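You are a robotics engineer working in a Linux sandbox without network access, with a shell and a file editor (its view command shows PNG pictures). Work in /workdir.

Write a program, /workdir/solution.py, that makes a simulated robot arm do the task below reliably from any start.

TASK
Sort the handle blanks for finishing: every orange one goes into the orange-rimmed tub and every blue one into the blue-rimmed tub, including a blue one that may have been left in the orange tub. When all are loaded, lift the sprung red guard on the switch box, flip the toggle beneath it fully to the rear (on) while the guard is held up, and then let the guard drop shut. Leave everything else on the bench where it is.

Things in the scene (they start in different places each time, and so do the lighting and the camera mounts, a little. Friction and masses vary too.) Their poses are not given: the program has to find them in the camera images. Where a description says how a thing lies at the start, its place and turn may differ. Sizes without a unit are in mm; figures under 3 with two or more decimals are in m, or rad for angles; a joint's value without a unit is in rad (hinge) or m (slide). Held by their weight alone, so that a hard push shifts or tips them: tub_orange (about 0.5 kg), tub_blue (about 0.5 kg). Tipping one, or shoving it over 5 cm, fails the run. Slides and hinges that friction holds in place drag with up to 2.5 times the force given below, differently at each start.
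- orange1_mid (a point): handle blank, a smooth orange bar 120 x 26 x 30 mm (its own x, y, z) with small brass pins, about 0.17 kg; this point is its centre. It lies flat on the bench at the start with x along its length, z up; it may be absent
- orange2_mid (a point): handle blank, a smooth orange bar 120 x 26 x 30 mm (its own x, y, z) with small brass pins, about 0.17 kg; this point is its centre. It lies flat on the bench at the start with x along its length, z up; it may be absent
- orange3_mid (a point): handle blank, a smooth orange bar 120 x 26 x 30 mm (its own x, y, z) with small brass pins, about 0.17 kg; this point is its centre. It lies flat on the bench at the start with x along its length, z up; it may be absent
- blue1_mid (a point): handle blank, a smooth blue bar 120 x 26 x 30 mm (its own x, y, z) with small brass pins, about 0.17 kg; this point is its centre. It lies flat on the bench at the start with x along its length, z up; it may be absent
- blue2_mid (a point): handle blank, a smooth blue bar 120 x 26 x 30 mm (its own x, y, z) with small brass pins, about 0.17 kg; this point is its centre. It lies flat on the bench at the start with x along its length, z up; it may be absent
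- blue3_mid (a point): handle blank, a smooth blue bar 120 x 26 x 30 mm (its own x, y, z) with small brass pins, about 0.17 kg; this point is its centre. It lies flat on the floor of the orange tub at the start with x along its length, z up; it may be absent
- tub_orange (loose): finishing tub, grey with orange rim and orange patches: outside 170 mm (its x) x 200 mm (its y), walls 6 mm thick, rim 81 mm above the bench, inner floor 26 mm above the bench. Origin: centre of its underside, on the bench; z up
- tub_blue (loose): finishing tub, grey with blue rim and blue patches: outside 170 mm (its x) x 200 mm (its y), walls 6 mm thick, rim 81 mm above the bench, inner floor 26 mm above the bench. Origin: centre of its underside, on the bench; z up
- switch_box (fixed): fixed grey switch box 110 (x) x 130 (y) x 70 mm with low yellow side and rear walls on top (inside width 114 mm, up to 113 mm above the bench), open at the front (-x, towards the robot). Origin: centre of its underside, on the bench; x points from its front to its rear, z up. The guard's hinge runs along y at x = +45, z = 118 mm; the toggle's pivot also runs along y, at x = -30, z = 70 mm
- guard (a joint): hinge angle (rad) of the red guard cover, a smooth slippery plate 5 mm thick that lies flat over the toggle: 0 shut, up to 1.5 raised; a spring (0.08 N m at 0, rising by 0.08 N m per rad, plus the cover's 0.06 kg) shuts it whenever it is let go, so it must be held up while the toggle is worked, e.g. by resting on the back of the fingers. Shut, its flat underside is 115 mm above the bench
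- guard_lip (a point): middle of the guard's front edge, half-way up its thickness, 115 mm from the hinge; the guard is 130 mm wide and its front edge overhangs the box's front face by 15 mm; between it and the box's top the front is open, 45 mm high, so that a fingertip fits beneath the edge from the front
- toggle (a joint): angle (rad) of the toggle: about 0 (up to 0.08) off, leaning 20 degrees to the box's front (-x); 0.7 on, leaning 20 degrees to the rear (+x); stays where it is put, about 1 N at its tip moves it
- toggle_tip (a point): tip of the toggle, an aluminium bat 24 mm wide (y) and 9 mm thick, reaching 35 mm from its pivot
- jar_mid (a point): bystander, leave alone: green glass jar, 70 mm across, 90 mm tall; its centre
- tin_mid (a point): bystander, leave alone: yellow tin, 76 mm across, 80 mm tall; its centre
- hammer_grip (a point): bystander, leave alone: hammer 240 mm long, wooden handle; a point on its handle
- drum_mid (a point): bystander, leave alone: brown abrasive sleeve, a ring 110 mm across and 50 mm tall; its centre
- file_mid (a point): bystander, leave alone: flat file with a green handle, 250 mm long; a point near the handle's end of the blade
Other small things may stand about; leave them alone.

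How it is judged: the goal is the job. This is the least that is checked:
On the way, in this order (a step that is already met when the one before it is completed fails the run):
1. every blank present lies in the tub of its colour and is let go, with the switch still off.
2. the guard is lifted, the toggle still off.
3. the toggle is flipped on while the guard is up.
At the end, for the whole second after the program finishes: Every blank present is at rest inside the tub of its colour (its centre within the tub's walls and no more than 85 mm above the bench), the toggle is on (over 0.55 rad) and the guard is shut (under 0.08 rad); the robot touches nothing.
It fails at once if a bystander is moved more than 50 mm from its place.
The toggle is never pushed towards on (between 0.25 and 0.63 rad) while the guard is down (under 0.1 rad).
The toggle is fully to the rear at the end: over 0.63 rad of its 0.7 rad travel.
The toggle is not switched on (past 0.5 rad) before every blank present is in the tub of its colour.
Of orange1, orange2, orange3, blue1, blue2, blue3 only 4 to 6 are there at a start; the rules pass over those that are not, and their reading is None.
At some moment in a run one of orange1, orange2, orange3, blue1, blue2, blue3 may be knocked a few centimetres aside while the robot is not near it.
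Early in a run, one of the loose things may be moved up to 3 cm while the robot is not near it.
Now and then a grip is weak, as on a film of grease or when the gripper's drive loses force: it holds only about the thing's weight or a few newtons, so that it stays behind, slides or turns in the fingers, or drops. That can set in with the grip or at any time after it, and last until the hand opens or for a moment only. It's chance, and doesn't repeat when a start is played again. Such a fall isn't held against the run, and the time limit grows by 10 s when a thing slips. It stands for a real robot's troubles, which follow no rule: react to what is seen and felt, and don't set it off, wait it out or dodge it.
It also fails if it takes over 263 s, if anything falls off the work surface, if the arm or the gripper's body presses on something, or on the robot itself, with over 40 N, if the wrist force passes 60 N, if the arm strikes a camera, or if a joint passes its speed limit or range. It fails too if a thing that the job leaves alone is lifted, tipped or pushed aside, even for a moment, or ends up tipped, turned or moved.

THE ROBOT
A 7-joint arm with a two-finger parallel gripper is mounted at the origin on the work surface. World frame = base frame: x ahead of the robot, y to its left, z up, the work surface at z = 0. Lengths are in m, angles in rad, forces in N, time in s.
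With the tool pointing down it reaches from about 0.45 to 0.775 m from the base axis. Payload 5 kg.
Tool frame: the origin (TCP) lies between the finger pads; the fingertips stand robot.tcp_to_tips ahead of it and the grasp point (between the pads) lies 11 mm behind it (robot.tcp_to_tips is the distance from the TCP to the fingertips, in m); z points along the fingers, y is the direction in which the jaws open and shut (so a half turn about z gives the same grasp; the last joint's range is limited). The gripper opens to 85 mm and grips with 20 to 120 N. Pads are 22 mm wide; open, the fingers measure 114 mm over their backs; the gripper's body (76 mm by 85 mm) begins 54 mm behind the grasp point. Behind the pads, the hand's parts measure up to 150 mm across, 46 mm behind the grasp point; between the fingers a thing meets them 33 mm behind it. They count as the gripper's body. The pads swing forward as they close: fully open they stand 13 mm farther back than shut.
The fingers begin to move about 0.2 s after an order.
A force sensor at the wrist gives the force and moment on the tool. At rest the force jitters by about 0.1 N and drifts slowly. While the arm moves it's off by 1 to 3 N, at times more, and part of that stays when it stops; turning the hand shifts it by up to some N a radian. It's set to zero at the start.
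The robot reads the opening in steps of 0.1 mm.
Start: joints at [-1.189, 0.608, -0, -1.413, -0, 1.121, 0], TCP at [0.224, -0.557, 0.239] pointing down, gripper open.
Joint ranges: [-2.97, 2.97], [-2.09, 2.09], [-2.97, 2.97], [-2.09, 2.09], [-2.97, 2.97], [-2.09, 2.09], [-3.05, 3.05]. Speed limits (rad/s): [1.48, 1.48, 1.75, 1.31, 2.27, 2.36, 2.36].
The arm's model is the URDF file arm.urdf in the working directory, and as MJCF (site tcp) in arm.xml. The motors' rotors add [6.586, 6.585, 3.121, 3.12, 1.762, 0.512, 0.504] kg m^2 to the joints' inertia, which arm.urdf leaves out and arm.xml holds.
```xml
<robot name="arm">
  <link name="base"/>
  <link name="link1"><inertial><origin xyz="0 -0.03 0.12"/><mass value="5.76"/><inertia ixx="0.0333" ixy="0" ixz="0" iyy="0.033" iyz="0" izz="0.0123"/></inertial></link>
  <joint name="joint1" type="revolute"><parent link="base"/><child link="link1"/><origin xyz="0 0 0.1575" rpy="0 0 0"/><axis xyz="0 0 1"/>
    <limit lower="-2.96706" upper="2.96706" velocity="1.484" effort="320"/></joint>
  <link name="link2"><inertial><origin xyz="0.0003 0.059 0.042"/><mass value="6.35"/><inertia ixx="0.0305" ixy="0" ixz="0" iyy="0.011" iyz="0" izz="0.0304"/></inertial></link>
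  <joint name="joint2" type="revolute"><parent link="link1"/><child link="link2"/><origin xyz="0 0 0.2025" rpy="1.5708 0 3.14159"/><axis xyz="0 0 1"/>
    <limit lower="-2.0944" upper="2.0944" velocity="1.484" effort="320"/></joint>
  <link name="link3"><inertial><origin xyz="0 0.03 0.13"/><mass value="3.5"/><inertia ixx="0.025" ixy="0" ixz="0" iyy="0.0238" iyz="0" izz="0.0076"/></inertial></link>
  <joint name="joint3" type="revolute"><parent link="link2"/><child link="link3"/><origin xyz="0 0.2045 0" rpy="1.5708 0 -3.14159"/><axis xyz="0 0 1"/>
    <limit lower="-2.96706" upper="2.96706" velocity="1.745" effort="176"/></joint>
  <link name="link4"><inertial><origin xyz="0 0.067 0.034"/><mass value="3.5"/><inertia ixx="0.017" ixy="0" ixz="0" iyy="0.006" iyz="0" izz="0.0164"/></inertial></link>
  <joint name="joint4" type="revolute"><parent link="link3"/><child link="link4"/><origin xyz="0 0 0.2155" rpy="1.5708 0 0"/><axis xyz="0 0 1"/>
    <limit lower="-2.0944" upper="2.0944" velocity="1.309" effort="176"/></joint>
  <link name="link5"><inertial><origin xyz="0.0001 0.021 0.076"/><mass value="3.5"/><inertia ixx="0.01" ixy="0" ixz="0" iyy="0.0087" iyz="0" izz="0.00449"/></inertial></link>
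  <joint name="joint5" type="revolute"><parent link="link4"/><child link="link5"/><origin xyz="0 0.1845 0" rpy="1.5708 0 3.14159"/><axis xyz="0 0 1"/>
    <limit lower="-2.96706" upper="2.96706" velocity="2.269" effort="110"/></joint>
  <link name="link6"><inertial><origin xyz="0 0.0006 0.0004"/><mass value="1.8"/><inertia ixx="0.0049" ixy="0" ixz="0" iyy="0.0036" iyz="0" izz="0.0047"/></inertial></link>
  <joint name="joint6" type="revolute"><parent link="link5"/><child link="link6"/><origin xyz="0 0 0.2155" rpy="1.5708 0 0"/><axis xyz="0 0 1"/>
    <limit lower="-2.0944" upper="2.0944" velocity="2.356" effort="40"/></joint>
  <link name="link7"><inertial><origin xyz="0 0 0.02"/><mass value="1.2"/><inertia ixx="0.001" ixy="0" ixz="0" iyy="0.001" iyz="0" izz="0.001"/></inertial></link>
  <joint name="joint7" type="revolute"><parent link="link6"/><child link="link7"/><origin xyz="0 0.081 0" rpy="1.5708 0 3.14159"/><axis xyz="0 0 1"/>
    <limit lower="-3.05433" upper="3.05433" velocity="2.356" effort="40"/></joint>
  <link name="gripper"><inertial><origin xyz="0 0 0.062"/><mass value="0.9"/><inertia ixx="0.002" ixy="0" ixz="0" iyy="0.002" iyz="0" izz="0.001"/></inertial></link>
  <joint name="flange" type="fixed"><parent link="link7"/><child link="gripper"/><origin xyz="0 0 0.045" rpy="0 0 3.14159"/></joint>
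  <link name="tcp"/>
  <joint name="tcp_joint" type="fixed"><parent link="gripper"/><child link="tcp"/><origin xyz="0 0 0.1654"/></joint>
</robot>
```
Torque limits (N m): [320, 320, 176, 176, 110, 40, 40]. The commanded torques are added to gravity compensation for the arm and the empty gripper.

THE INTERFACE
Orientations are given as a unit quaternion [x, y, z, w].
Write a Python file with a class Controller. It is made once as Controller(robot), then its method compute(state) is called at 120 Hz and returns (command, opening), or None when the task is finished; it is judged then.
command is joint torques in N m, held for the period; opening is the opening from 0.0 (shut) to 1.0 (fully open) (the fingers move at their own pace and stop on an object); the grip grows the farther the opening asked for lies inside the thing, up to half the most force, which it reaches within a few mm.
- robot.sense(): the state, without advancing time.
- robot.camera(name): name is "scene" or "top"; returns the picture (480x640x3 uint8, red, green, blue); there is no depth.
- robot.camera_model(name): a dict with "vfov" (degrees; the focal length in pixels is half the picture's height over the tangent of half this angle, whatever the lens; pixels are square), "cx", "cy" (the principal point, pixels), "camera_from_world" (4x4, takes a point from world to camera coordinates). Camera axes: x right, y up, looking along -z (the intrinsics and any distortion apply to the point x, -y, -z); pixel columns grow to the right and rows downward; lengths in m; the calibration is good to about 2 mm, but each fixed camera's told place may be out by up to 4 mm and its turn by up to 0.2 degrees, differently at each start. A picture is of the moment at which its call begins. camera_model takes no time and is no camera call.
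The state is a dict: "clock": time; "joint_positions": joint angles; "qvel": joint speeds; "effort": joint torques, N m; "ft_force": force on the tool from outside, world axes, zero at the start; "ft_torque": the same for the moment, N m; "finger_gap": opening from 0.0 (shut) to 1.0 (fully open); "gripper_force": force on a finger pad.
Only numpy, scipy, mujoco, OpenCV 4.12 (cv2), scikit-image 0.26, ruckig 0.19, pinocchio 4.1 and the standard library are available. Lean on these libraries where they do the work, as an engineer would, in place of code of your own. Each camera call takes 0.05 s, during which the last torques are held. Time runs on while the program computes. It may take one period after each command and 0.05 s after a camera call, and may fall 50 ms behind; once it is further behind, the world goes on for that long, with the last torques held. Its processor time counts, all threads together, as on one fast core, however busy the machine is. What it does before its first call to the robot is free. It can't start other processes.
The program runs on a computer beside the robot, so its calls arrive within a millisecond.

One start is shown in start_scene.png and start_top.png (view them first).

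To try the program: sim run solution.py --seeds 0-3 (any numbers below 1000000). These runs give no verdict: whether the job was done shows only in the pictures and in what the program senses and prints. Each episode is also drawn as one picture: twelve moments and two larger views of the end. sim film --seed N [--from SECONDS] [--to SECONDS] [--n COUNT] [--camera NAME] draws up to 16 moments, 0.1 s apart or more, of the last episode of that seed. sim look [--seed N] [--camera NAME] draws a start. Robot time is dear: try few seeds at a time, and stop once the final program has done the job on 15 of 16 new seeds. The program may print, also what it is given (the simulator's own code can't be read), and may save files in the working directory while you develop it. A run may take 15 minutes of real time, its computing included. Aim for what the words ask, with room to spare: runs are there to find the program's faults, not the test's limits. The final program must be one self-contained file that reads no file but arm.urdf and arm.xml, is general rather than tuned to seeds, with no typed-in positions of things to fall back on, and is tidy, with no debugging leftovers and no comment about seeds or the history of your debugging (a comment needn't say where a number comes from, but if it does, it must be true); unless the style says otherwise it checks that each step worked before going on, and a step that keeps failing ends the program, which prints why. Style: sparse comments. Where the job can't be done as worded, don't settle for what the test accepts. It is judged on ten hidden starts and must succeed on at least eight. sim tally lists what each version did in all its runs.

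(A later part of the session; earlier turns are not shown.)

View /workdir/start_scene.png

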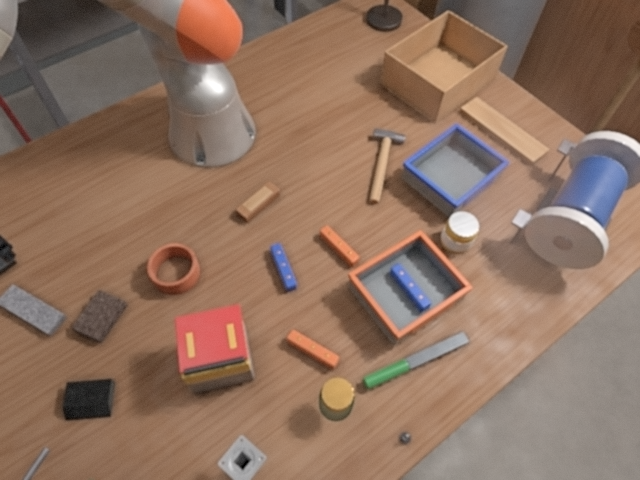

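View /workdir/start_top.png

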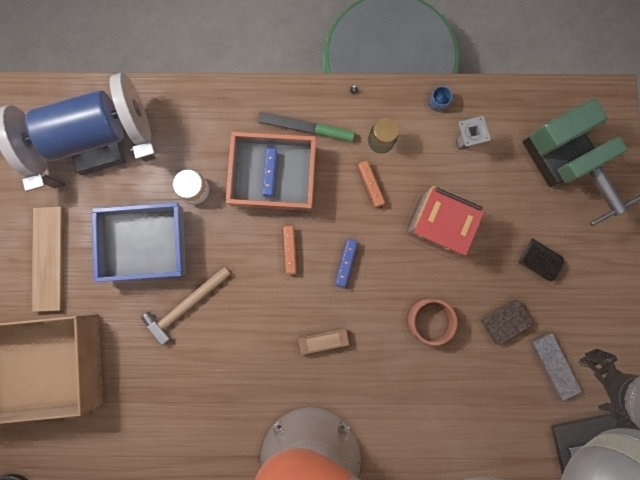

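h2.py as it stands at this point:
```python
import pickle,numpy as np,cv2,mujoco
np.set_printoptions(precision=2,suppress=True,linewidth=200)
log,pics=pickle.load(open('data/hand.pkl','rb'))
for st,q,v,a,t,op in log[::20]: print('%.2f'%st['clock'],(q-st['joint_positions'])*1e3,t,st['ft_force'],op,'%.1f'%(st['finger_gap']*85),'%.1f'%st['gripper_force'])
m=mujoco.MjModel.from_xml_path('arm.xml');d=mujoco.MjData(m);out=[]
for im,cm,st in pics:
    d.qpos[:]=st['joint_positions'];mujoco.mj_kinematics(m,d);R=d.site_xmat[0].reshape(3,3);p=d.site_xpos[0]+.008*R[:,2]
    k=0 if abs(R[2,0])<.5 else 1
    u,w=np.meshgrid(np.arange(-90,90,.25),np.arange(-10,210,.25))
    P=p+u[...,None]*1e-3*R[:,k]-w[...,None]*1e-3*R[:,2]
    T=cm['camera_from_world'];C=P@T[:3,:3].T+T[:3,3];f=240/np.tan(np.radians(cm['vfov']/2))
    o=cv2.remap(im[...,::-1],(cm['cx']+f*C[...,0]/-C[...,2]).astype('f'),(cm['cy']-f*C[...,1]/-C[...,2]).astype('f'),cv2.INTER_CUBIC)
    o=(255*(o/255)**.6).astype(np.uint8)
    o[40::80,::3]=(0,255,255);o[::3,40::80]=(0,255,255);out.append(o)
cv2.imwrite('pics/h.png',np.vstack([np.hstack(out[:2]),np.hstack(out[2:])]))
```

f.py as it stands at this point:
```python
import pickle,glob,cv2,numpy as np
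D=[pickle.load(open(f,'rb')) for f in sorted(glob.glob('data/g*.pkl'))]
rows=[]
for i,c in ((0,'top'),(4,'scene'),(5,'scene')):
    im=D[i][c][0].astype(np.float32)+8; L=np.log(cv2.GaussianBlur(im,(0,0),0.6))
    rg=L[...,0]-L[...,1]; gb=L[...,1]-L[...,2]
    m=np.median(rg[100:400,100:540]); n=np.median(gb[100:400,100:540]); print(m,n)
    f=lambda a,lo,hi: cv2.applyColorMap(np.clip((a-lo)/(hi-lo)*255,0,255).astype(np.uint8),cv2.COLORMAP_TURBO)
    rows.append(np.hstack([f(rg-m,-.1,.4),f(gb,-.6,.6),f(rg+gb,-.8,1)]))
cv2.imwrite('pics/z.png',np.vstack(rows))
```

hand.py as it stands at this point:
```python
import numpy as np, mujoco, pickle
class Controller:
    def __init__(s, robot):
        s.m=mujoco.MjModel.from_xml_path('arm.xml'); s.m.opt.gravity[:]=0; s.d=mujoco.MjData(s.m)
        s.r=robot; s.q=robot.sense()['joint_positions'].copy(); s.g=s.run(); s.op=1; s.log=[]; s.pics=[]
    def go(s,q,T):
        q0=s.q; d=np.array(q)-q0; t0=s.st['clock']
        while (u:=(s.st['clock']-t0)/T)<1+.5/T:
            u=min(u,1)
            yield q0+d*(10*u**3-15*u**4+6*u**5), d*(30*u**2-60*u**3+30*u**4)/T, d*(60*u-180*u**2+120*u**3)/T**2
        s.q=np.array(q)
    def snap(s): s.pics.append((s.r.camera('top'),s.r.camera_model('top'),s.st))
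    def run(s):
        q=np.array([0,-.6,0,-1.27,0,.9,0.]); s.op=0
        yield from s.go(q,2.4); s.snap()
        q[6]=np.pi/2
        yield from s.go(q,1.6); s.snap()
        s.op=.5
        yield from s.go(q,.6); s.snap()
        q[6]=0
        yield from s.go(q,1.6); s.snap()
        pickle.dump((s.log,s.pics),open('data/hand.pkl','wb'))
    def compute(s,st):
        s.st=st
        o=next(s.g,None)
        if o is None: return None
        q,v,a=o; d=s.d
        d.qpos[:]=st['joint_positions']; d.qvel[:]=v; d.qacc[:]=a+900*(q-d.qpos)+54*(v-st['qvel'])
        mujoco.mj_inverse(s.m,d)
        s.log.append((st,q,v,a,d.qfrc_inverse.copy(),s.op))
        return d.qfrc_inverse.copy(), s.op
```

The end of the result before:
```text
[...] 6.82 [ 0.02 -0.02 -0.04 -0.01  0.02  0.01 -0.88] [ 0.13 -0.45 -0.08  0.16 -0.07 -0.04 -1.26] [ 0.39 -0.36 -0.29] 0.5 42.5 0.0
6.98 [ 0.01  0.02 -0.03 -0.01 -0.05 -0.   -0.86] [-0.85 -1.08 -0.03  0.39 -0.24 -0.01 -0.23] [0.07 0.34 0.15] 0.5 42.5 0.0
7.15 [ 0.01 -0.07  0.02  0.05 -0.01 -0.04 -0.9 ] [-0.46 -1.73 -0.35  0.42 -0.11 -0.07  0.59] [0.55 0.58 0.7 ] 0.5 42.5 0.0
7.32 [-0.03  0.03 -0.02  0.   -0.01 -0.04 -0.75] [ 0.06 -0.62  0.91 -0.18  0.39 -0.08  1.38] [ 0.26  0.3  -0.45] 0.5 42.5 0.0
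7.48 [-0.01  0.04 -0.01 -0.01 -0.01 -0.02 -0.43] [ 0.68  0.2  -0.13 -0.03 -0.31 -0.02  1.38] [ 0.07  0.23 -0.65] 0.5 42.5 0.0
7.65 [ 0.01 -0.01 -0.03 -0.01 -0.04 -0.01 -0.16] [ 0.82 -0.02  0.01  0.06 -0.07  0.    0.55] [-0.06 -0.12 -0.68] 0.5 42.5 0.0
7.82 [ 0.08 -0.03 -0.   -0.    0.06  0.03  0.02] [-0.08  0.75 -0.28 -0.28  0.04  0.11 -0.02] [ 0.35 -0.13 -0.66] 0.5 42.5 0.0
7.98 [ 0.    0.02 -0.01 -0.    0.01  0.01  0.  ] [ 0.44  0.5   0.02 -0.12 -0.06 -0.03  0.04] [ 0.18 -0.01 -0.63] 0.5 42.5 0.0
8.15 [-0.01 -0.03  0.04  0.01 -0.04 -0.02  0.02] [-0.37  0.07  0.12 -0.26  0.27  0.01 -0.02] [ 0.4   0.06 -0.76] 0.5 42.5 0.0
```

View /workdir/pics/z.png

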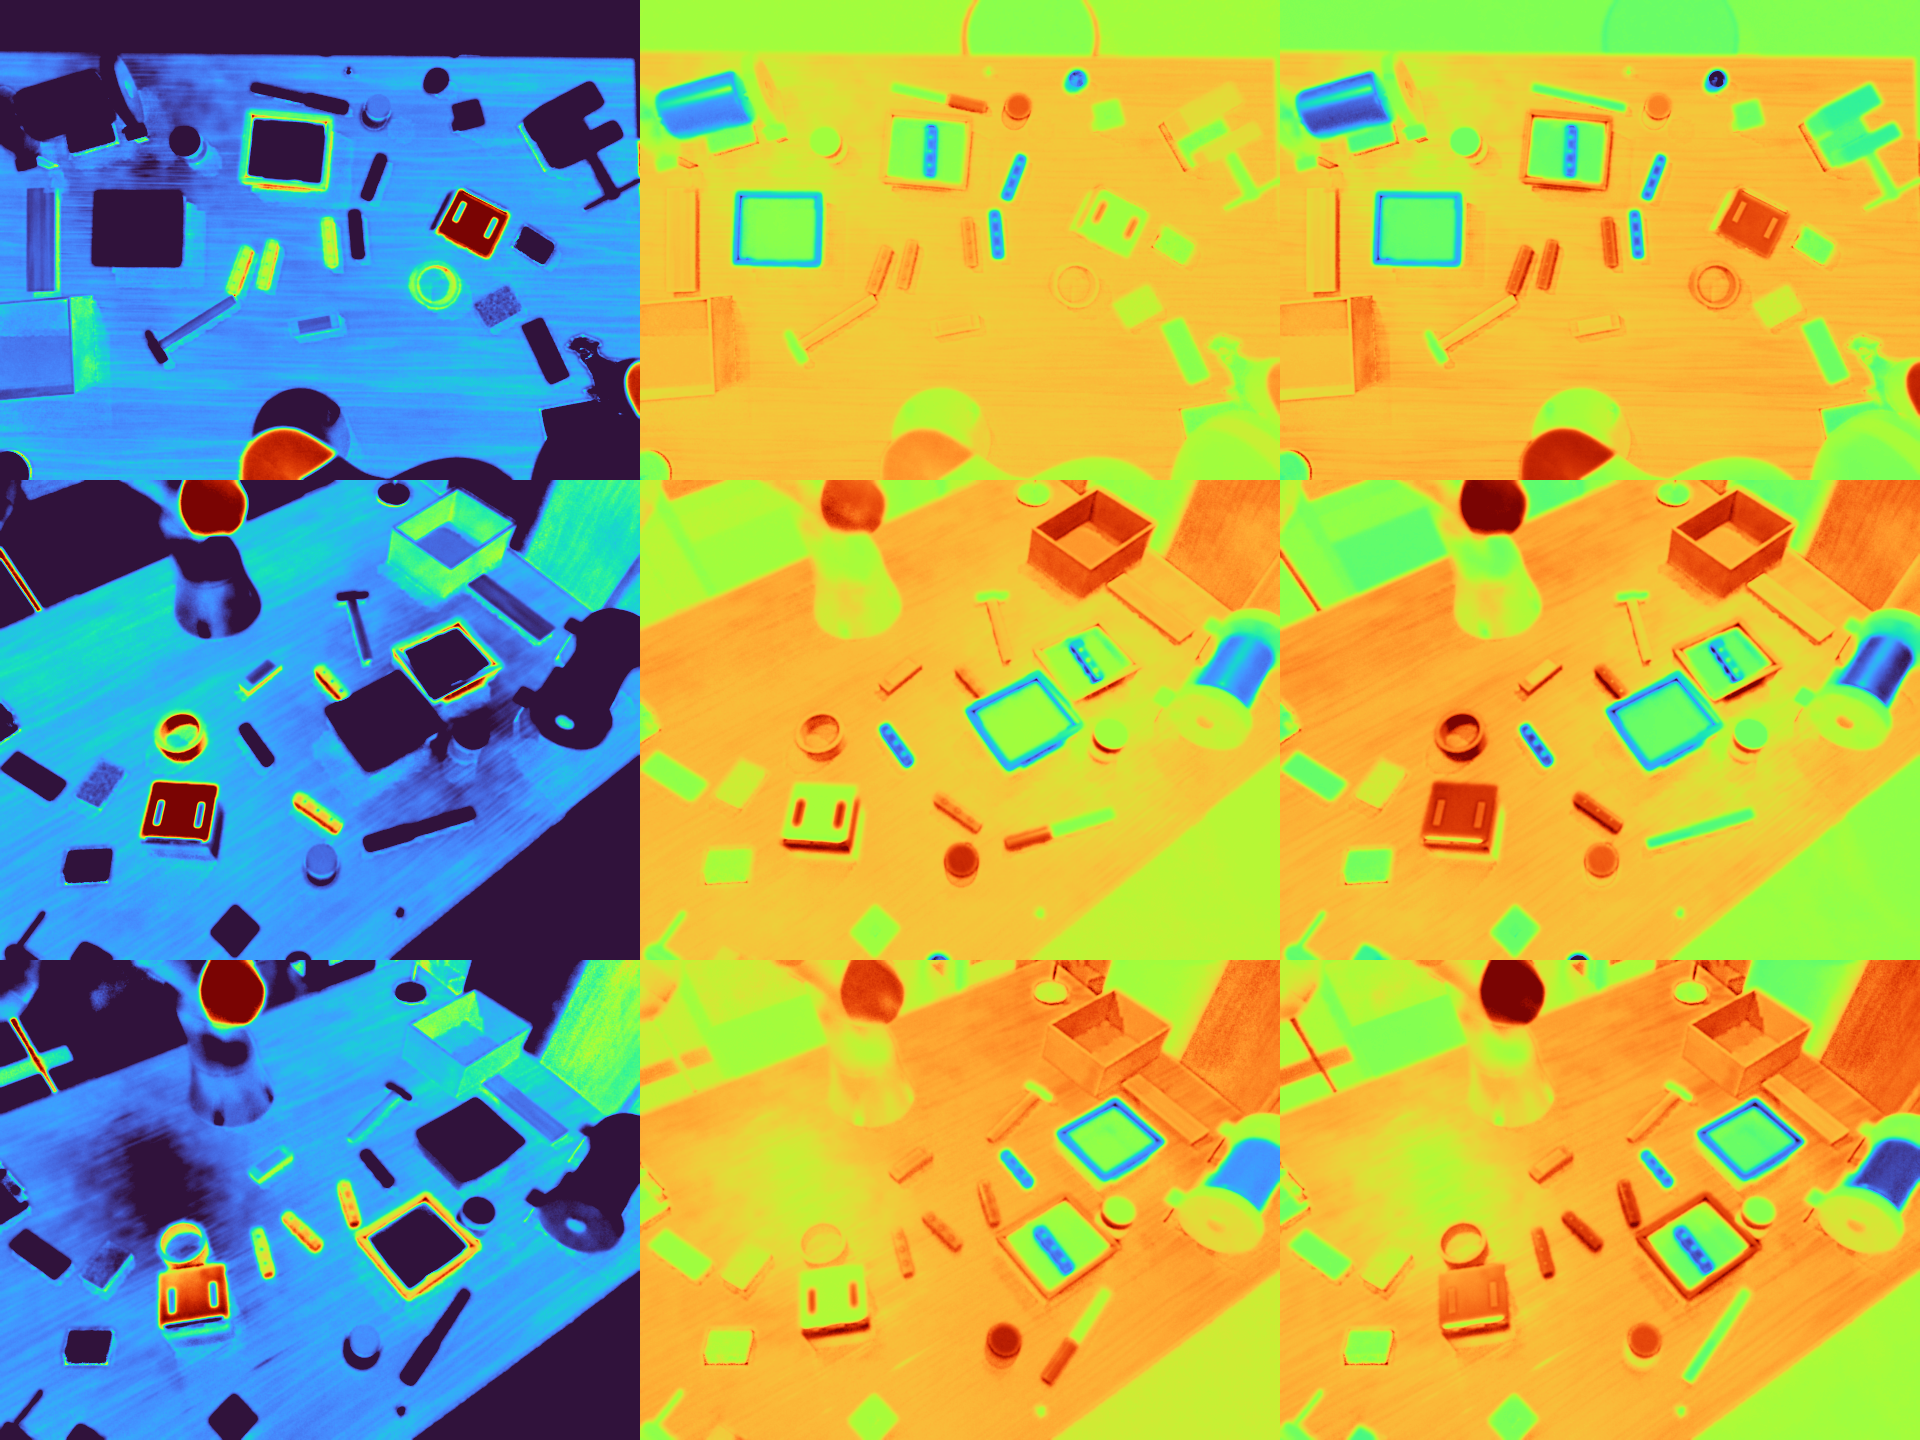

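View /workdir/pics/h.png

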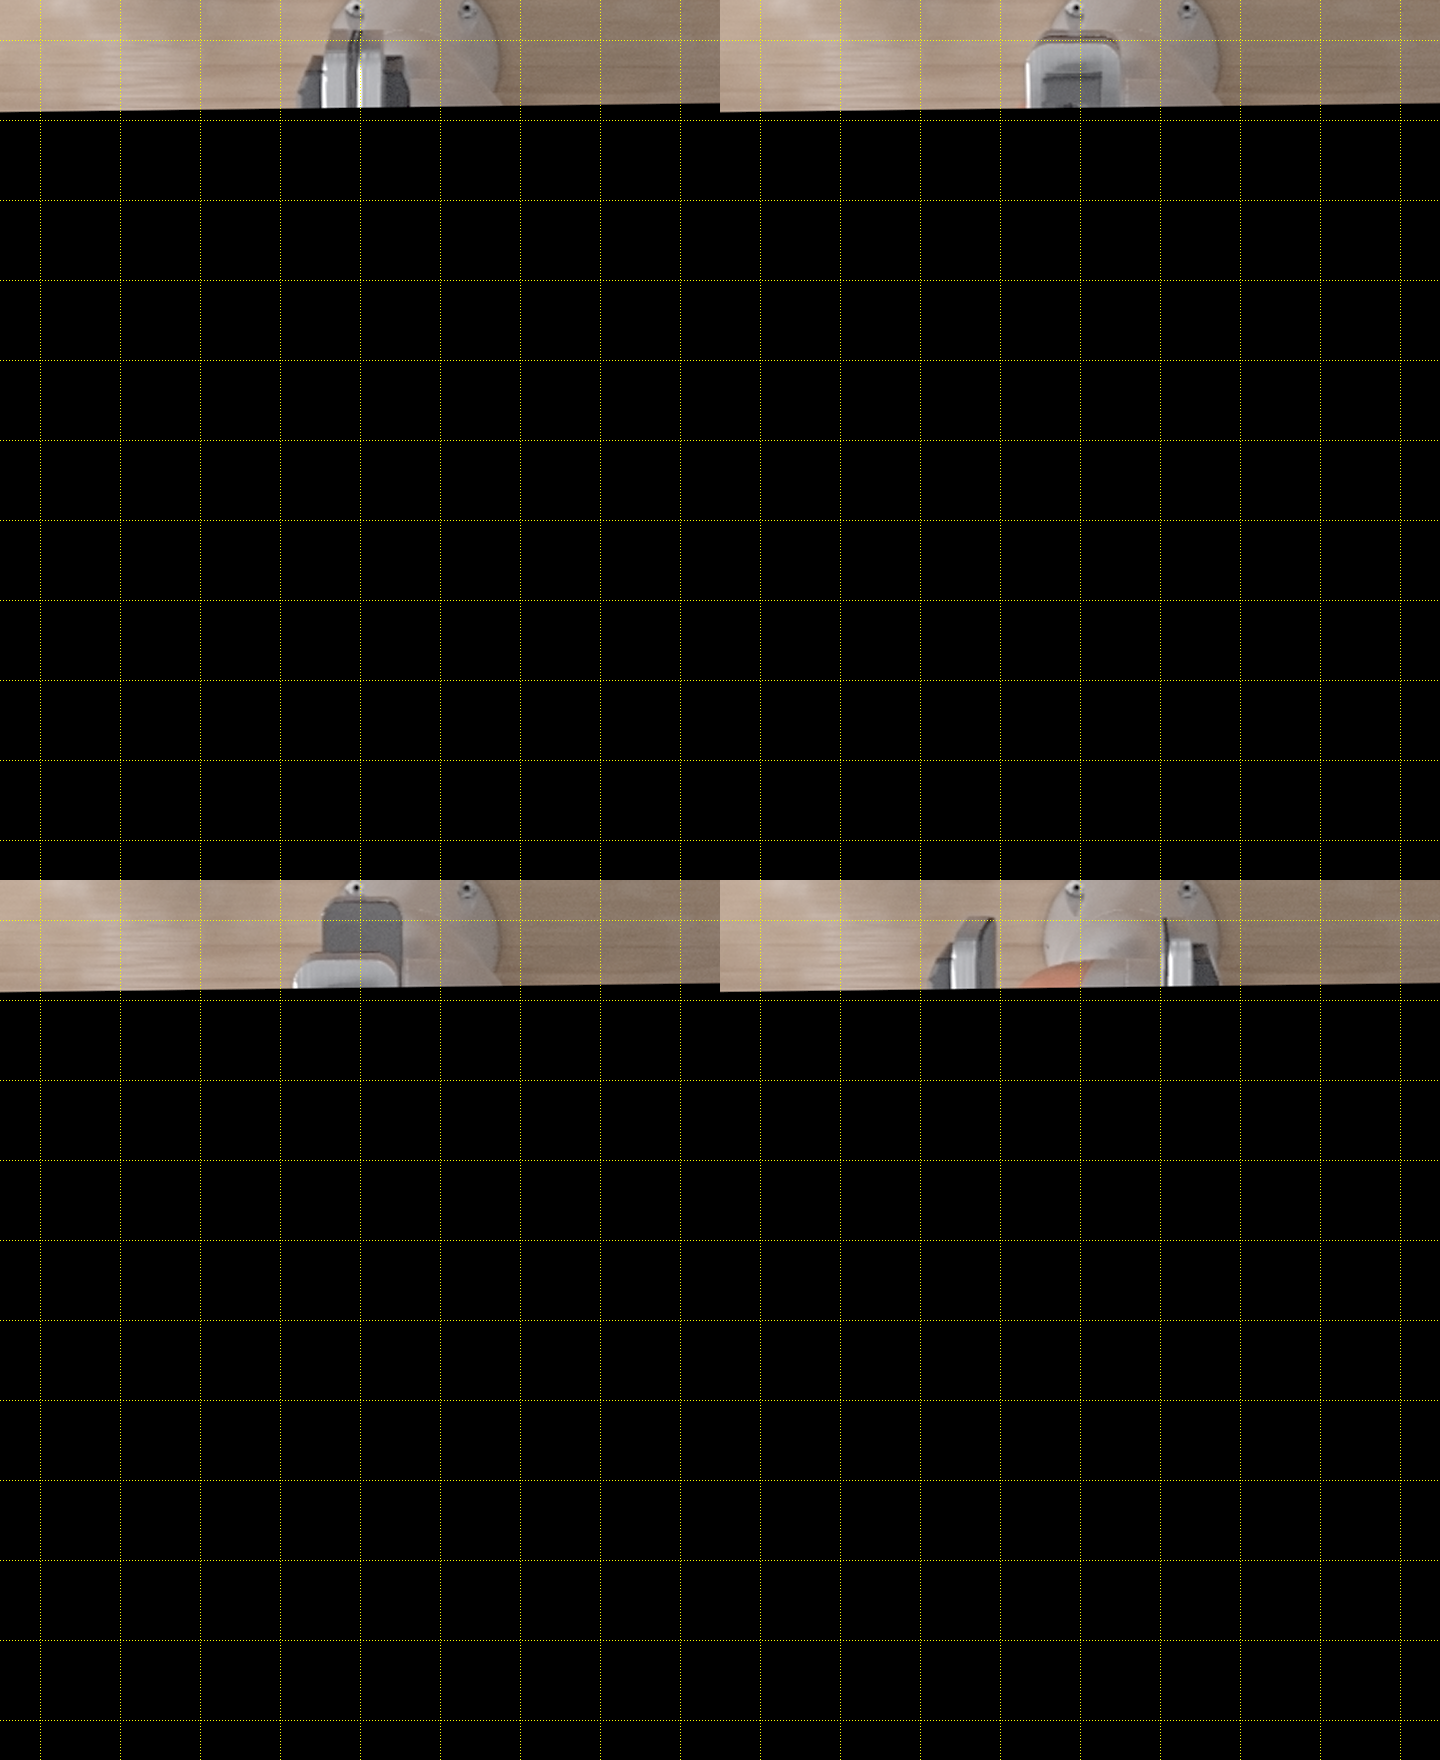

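```bash
cd /workdir; sed -i 's/\[0,-.6,0,-1.27,0,.9,0.\]/[0,-.68,0,-1.95,0,.3,0.]/' hand.py; sim run hand.py --seeds 0; python h2.py >/dev/null; time sim look --seed 9 --camera top; python -c "
import cv2,glob
for f in glob.glob('pics/look*'): print(f,cv2.imread(f).shape)"
cat > f.py <<'E'
import pickle,glob,cv2,numpy as np
D=[pickle.load(open(f,'rb')) for f in sorted(glob.glob('data/g*.pkl'))]
rows=[]
for i,c in ((0,'top'),(4,'scene'),(5,'scene'),(5,'top'),(6,'top'),(7,'top'),(1,'scene'),(2,'scene'),(7,'scene')):
    im=cv2.GaussianBlur(D[i][c][0].astype(np.float32),(0,0),0.6)
    rg=im[...,0]-im[...,1]
    m=np.median(rg[100:400,100:540]); print(m,np.median(im[100:400,100:540],axis=(0,1)))
    f=lambda a,lo,hi: cv2.applyColorMap(np.clip((a-lo)/(hi-lo)*255,0,255).astype(np.uint8),cv2.COLORMAP_TURBO)
    rows.append(f(rg/m,0,4))
cv2.imwrite('pics/z.png',np.vstack([np.hstack(rows[i:i+3]) for i in (0,3,6)]))
E
python f.py
```

View /workdir/pics/h.png

View /workdir/pics/z.png

```text
seed 0: ran (9.57 s)
  peaks (forces smoothed over 0.04 s; joint_speed as a share of its limit): {'wrist_N': 2.01, 'joint_speed': 0.78}
seed 0 drawn, picture: /workdir/pics/film_10_0.png
1 run
picture: /workdir/pics/look_3.png
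pics/look_3.png (480, 640, 3)
pics/look_1.png (480, 640, 3)
27.531528 [136.98203 108.69896  90.72737]
32.391045 [168.99063 133.43442 109.99431]
28.054073 [149.79274 119.35385  96.90169]
27.647835 [134.16617 107.76065  92.77609]
29.751572 [137.94933 109.89412  92.28769]
32.2004 [152.6657  120.70966 102.42235]
29.86103 [156.89297 126.54944  99.87303]
30.752197 [156.1727  123.82758  96.6382 ]
36.72159 [155.91057  120.09079   94.772415]

real	0m1.531s
user	0m0.025s
sys	0m0.000s
```

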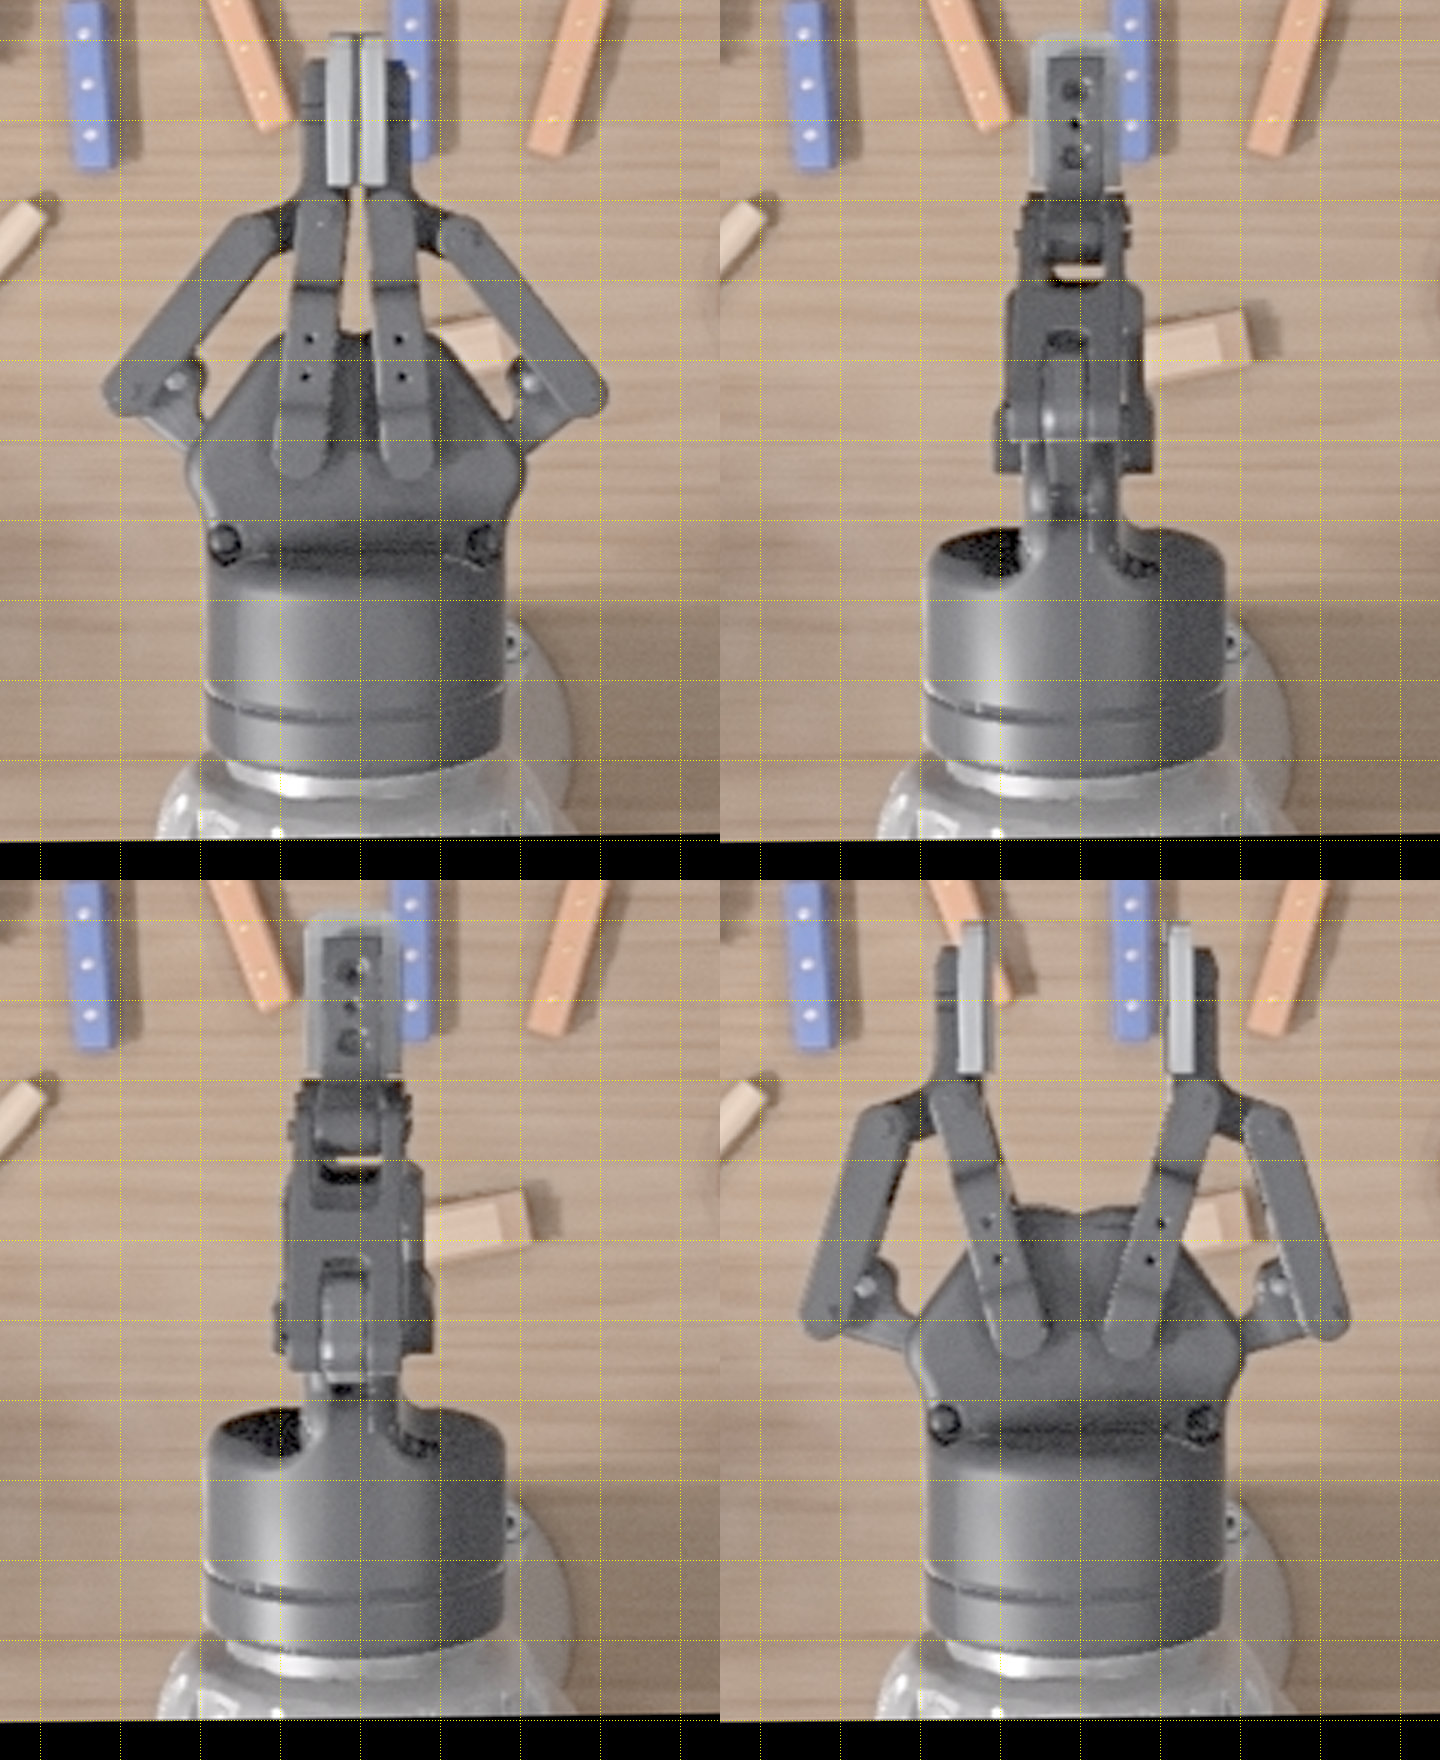

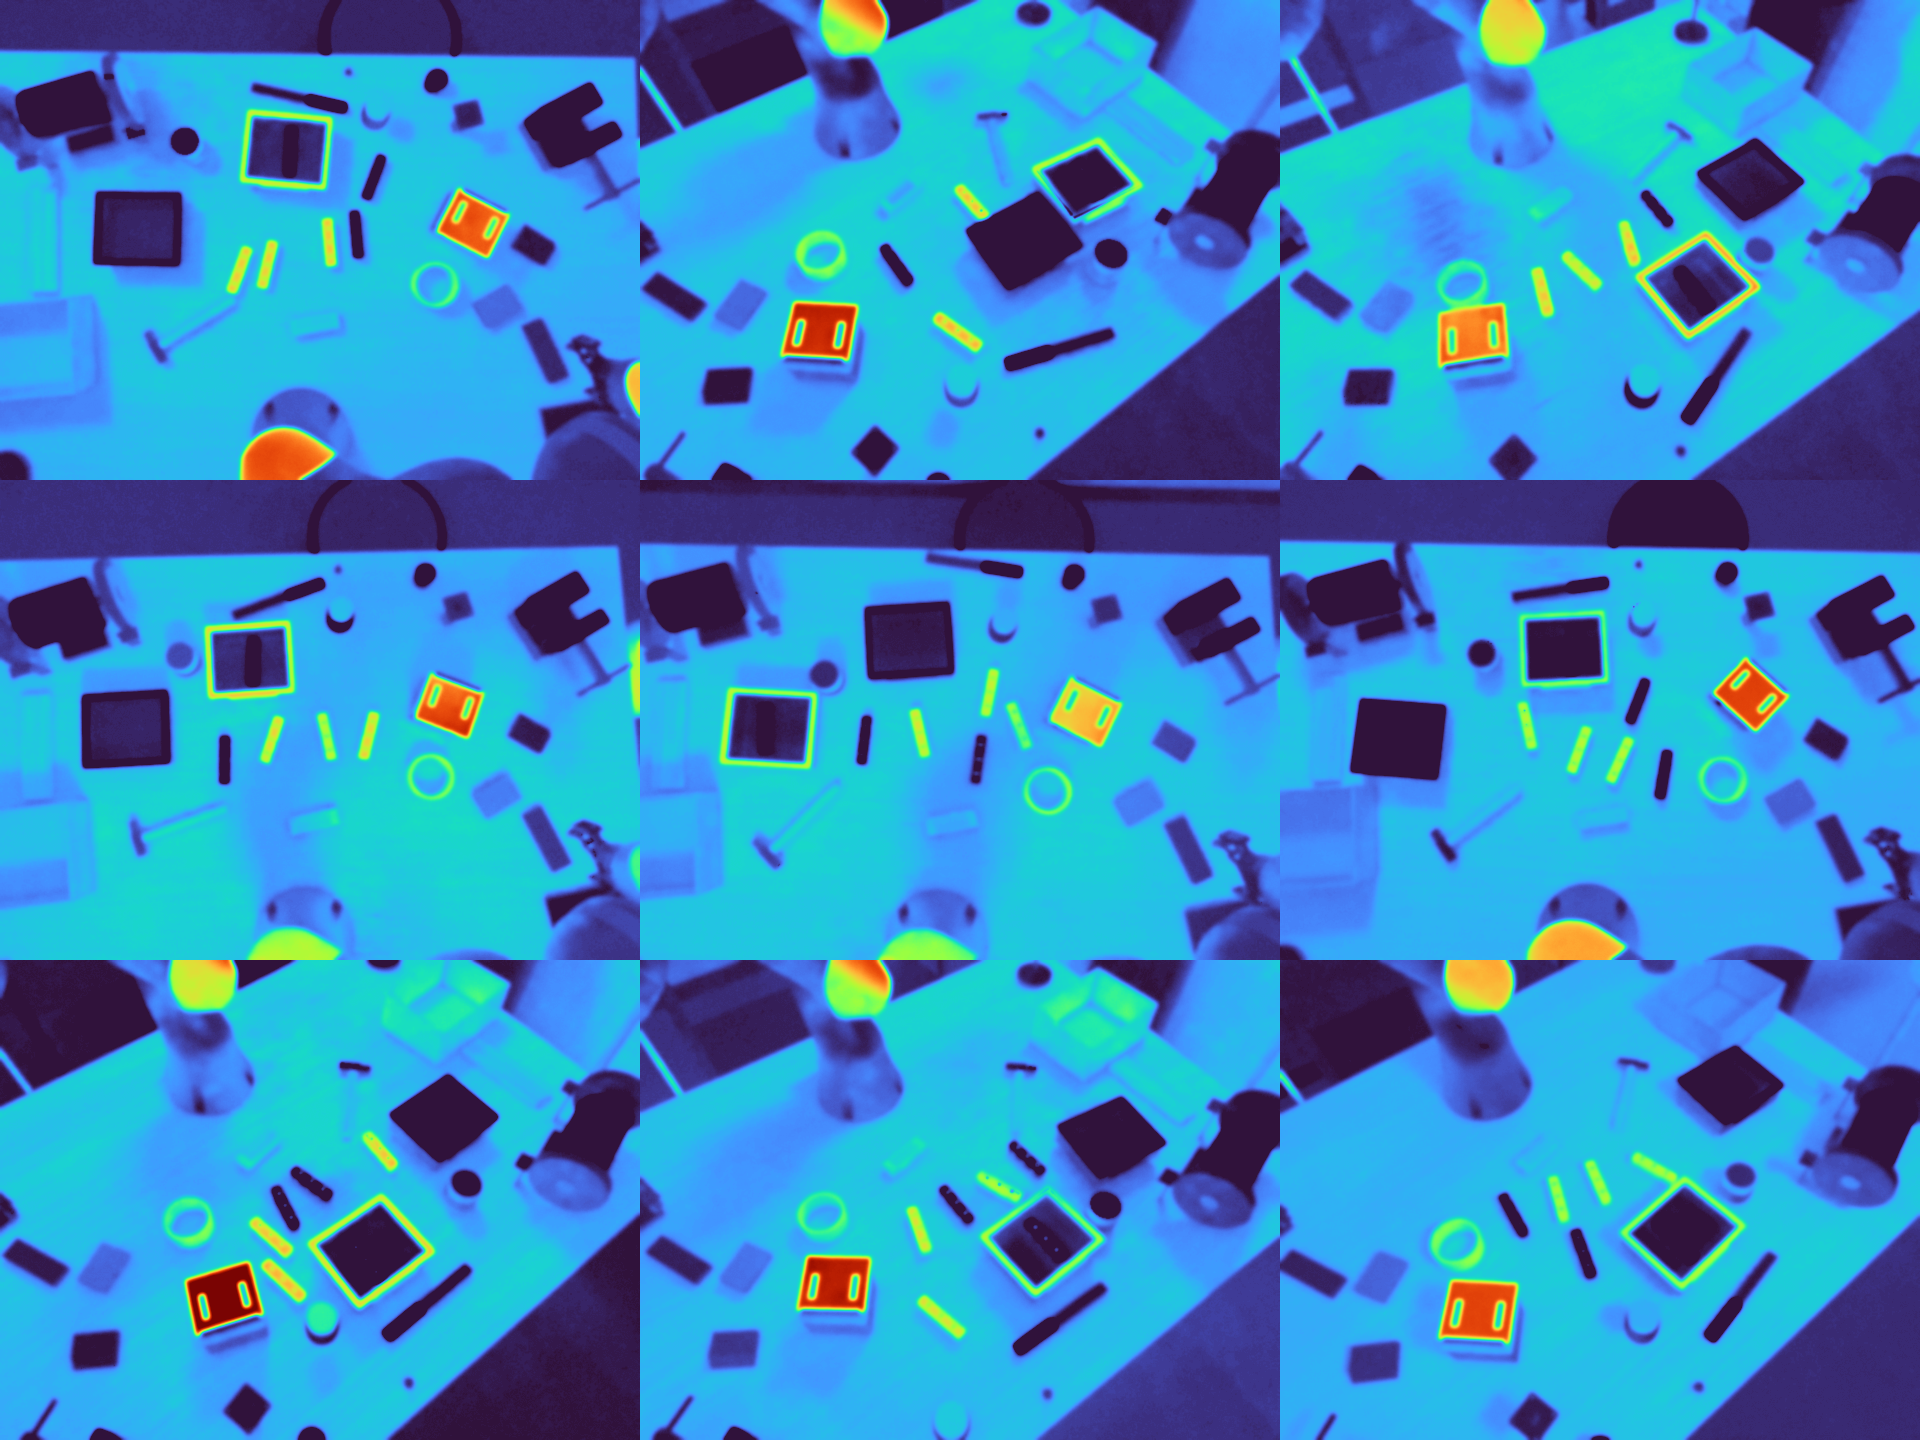

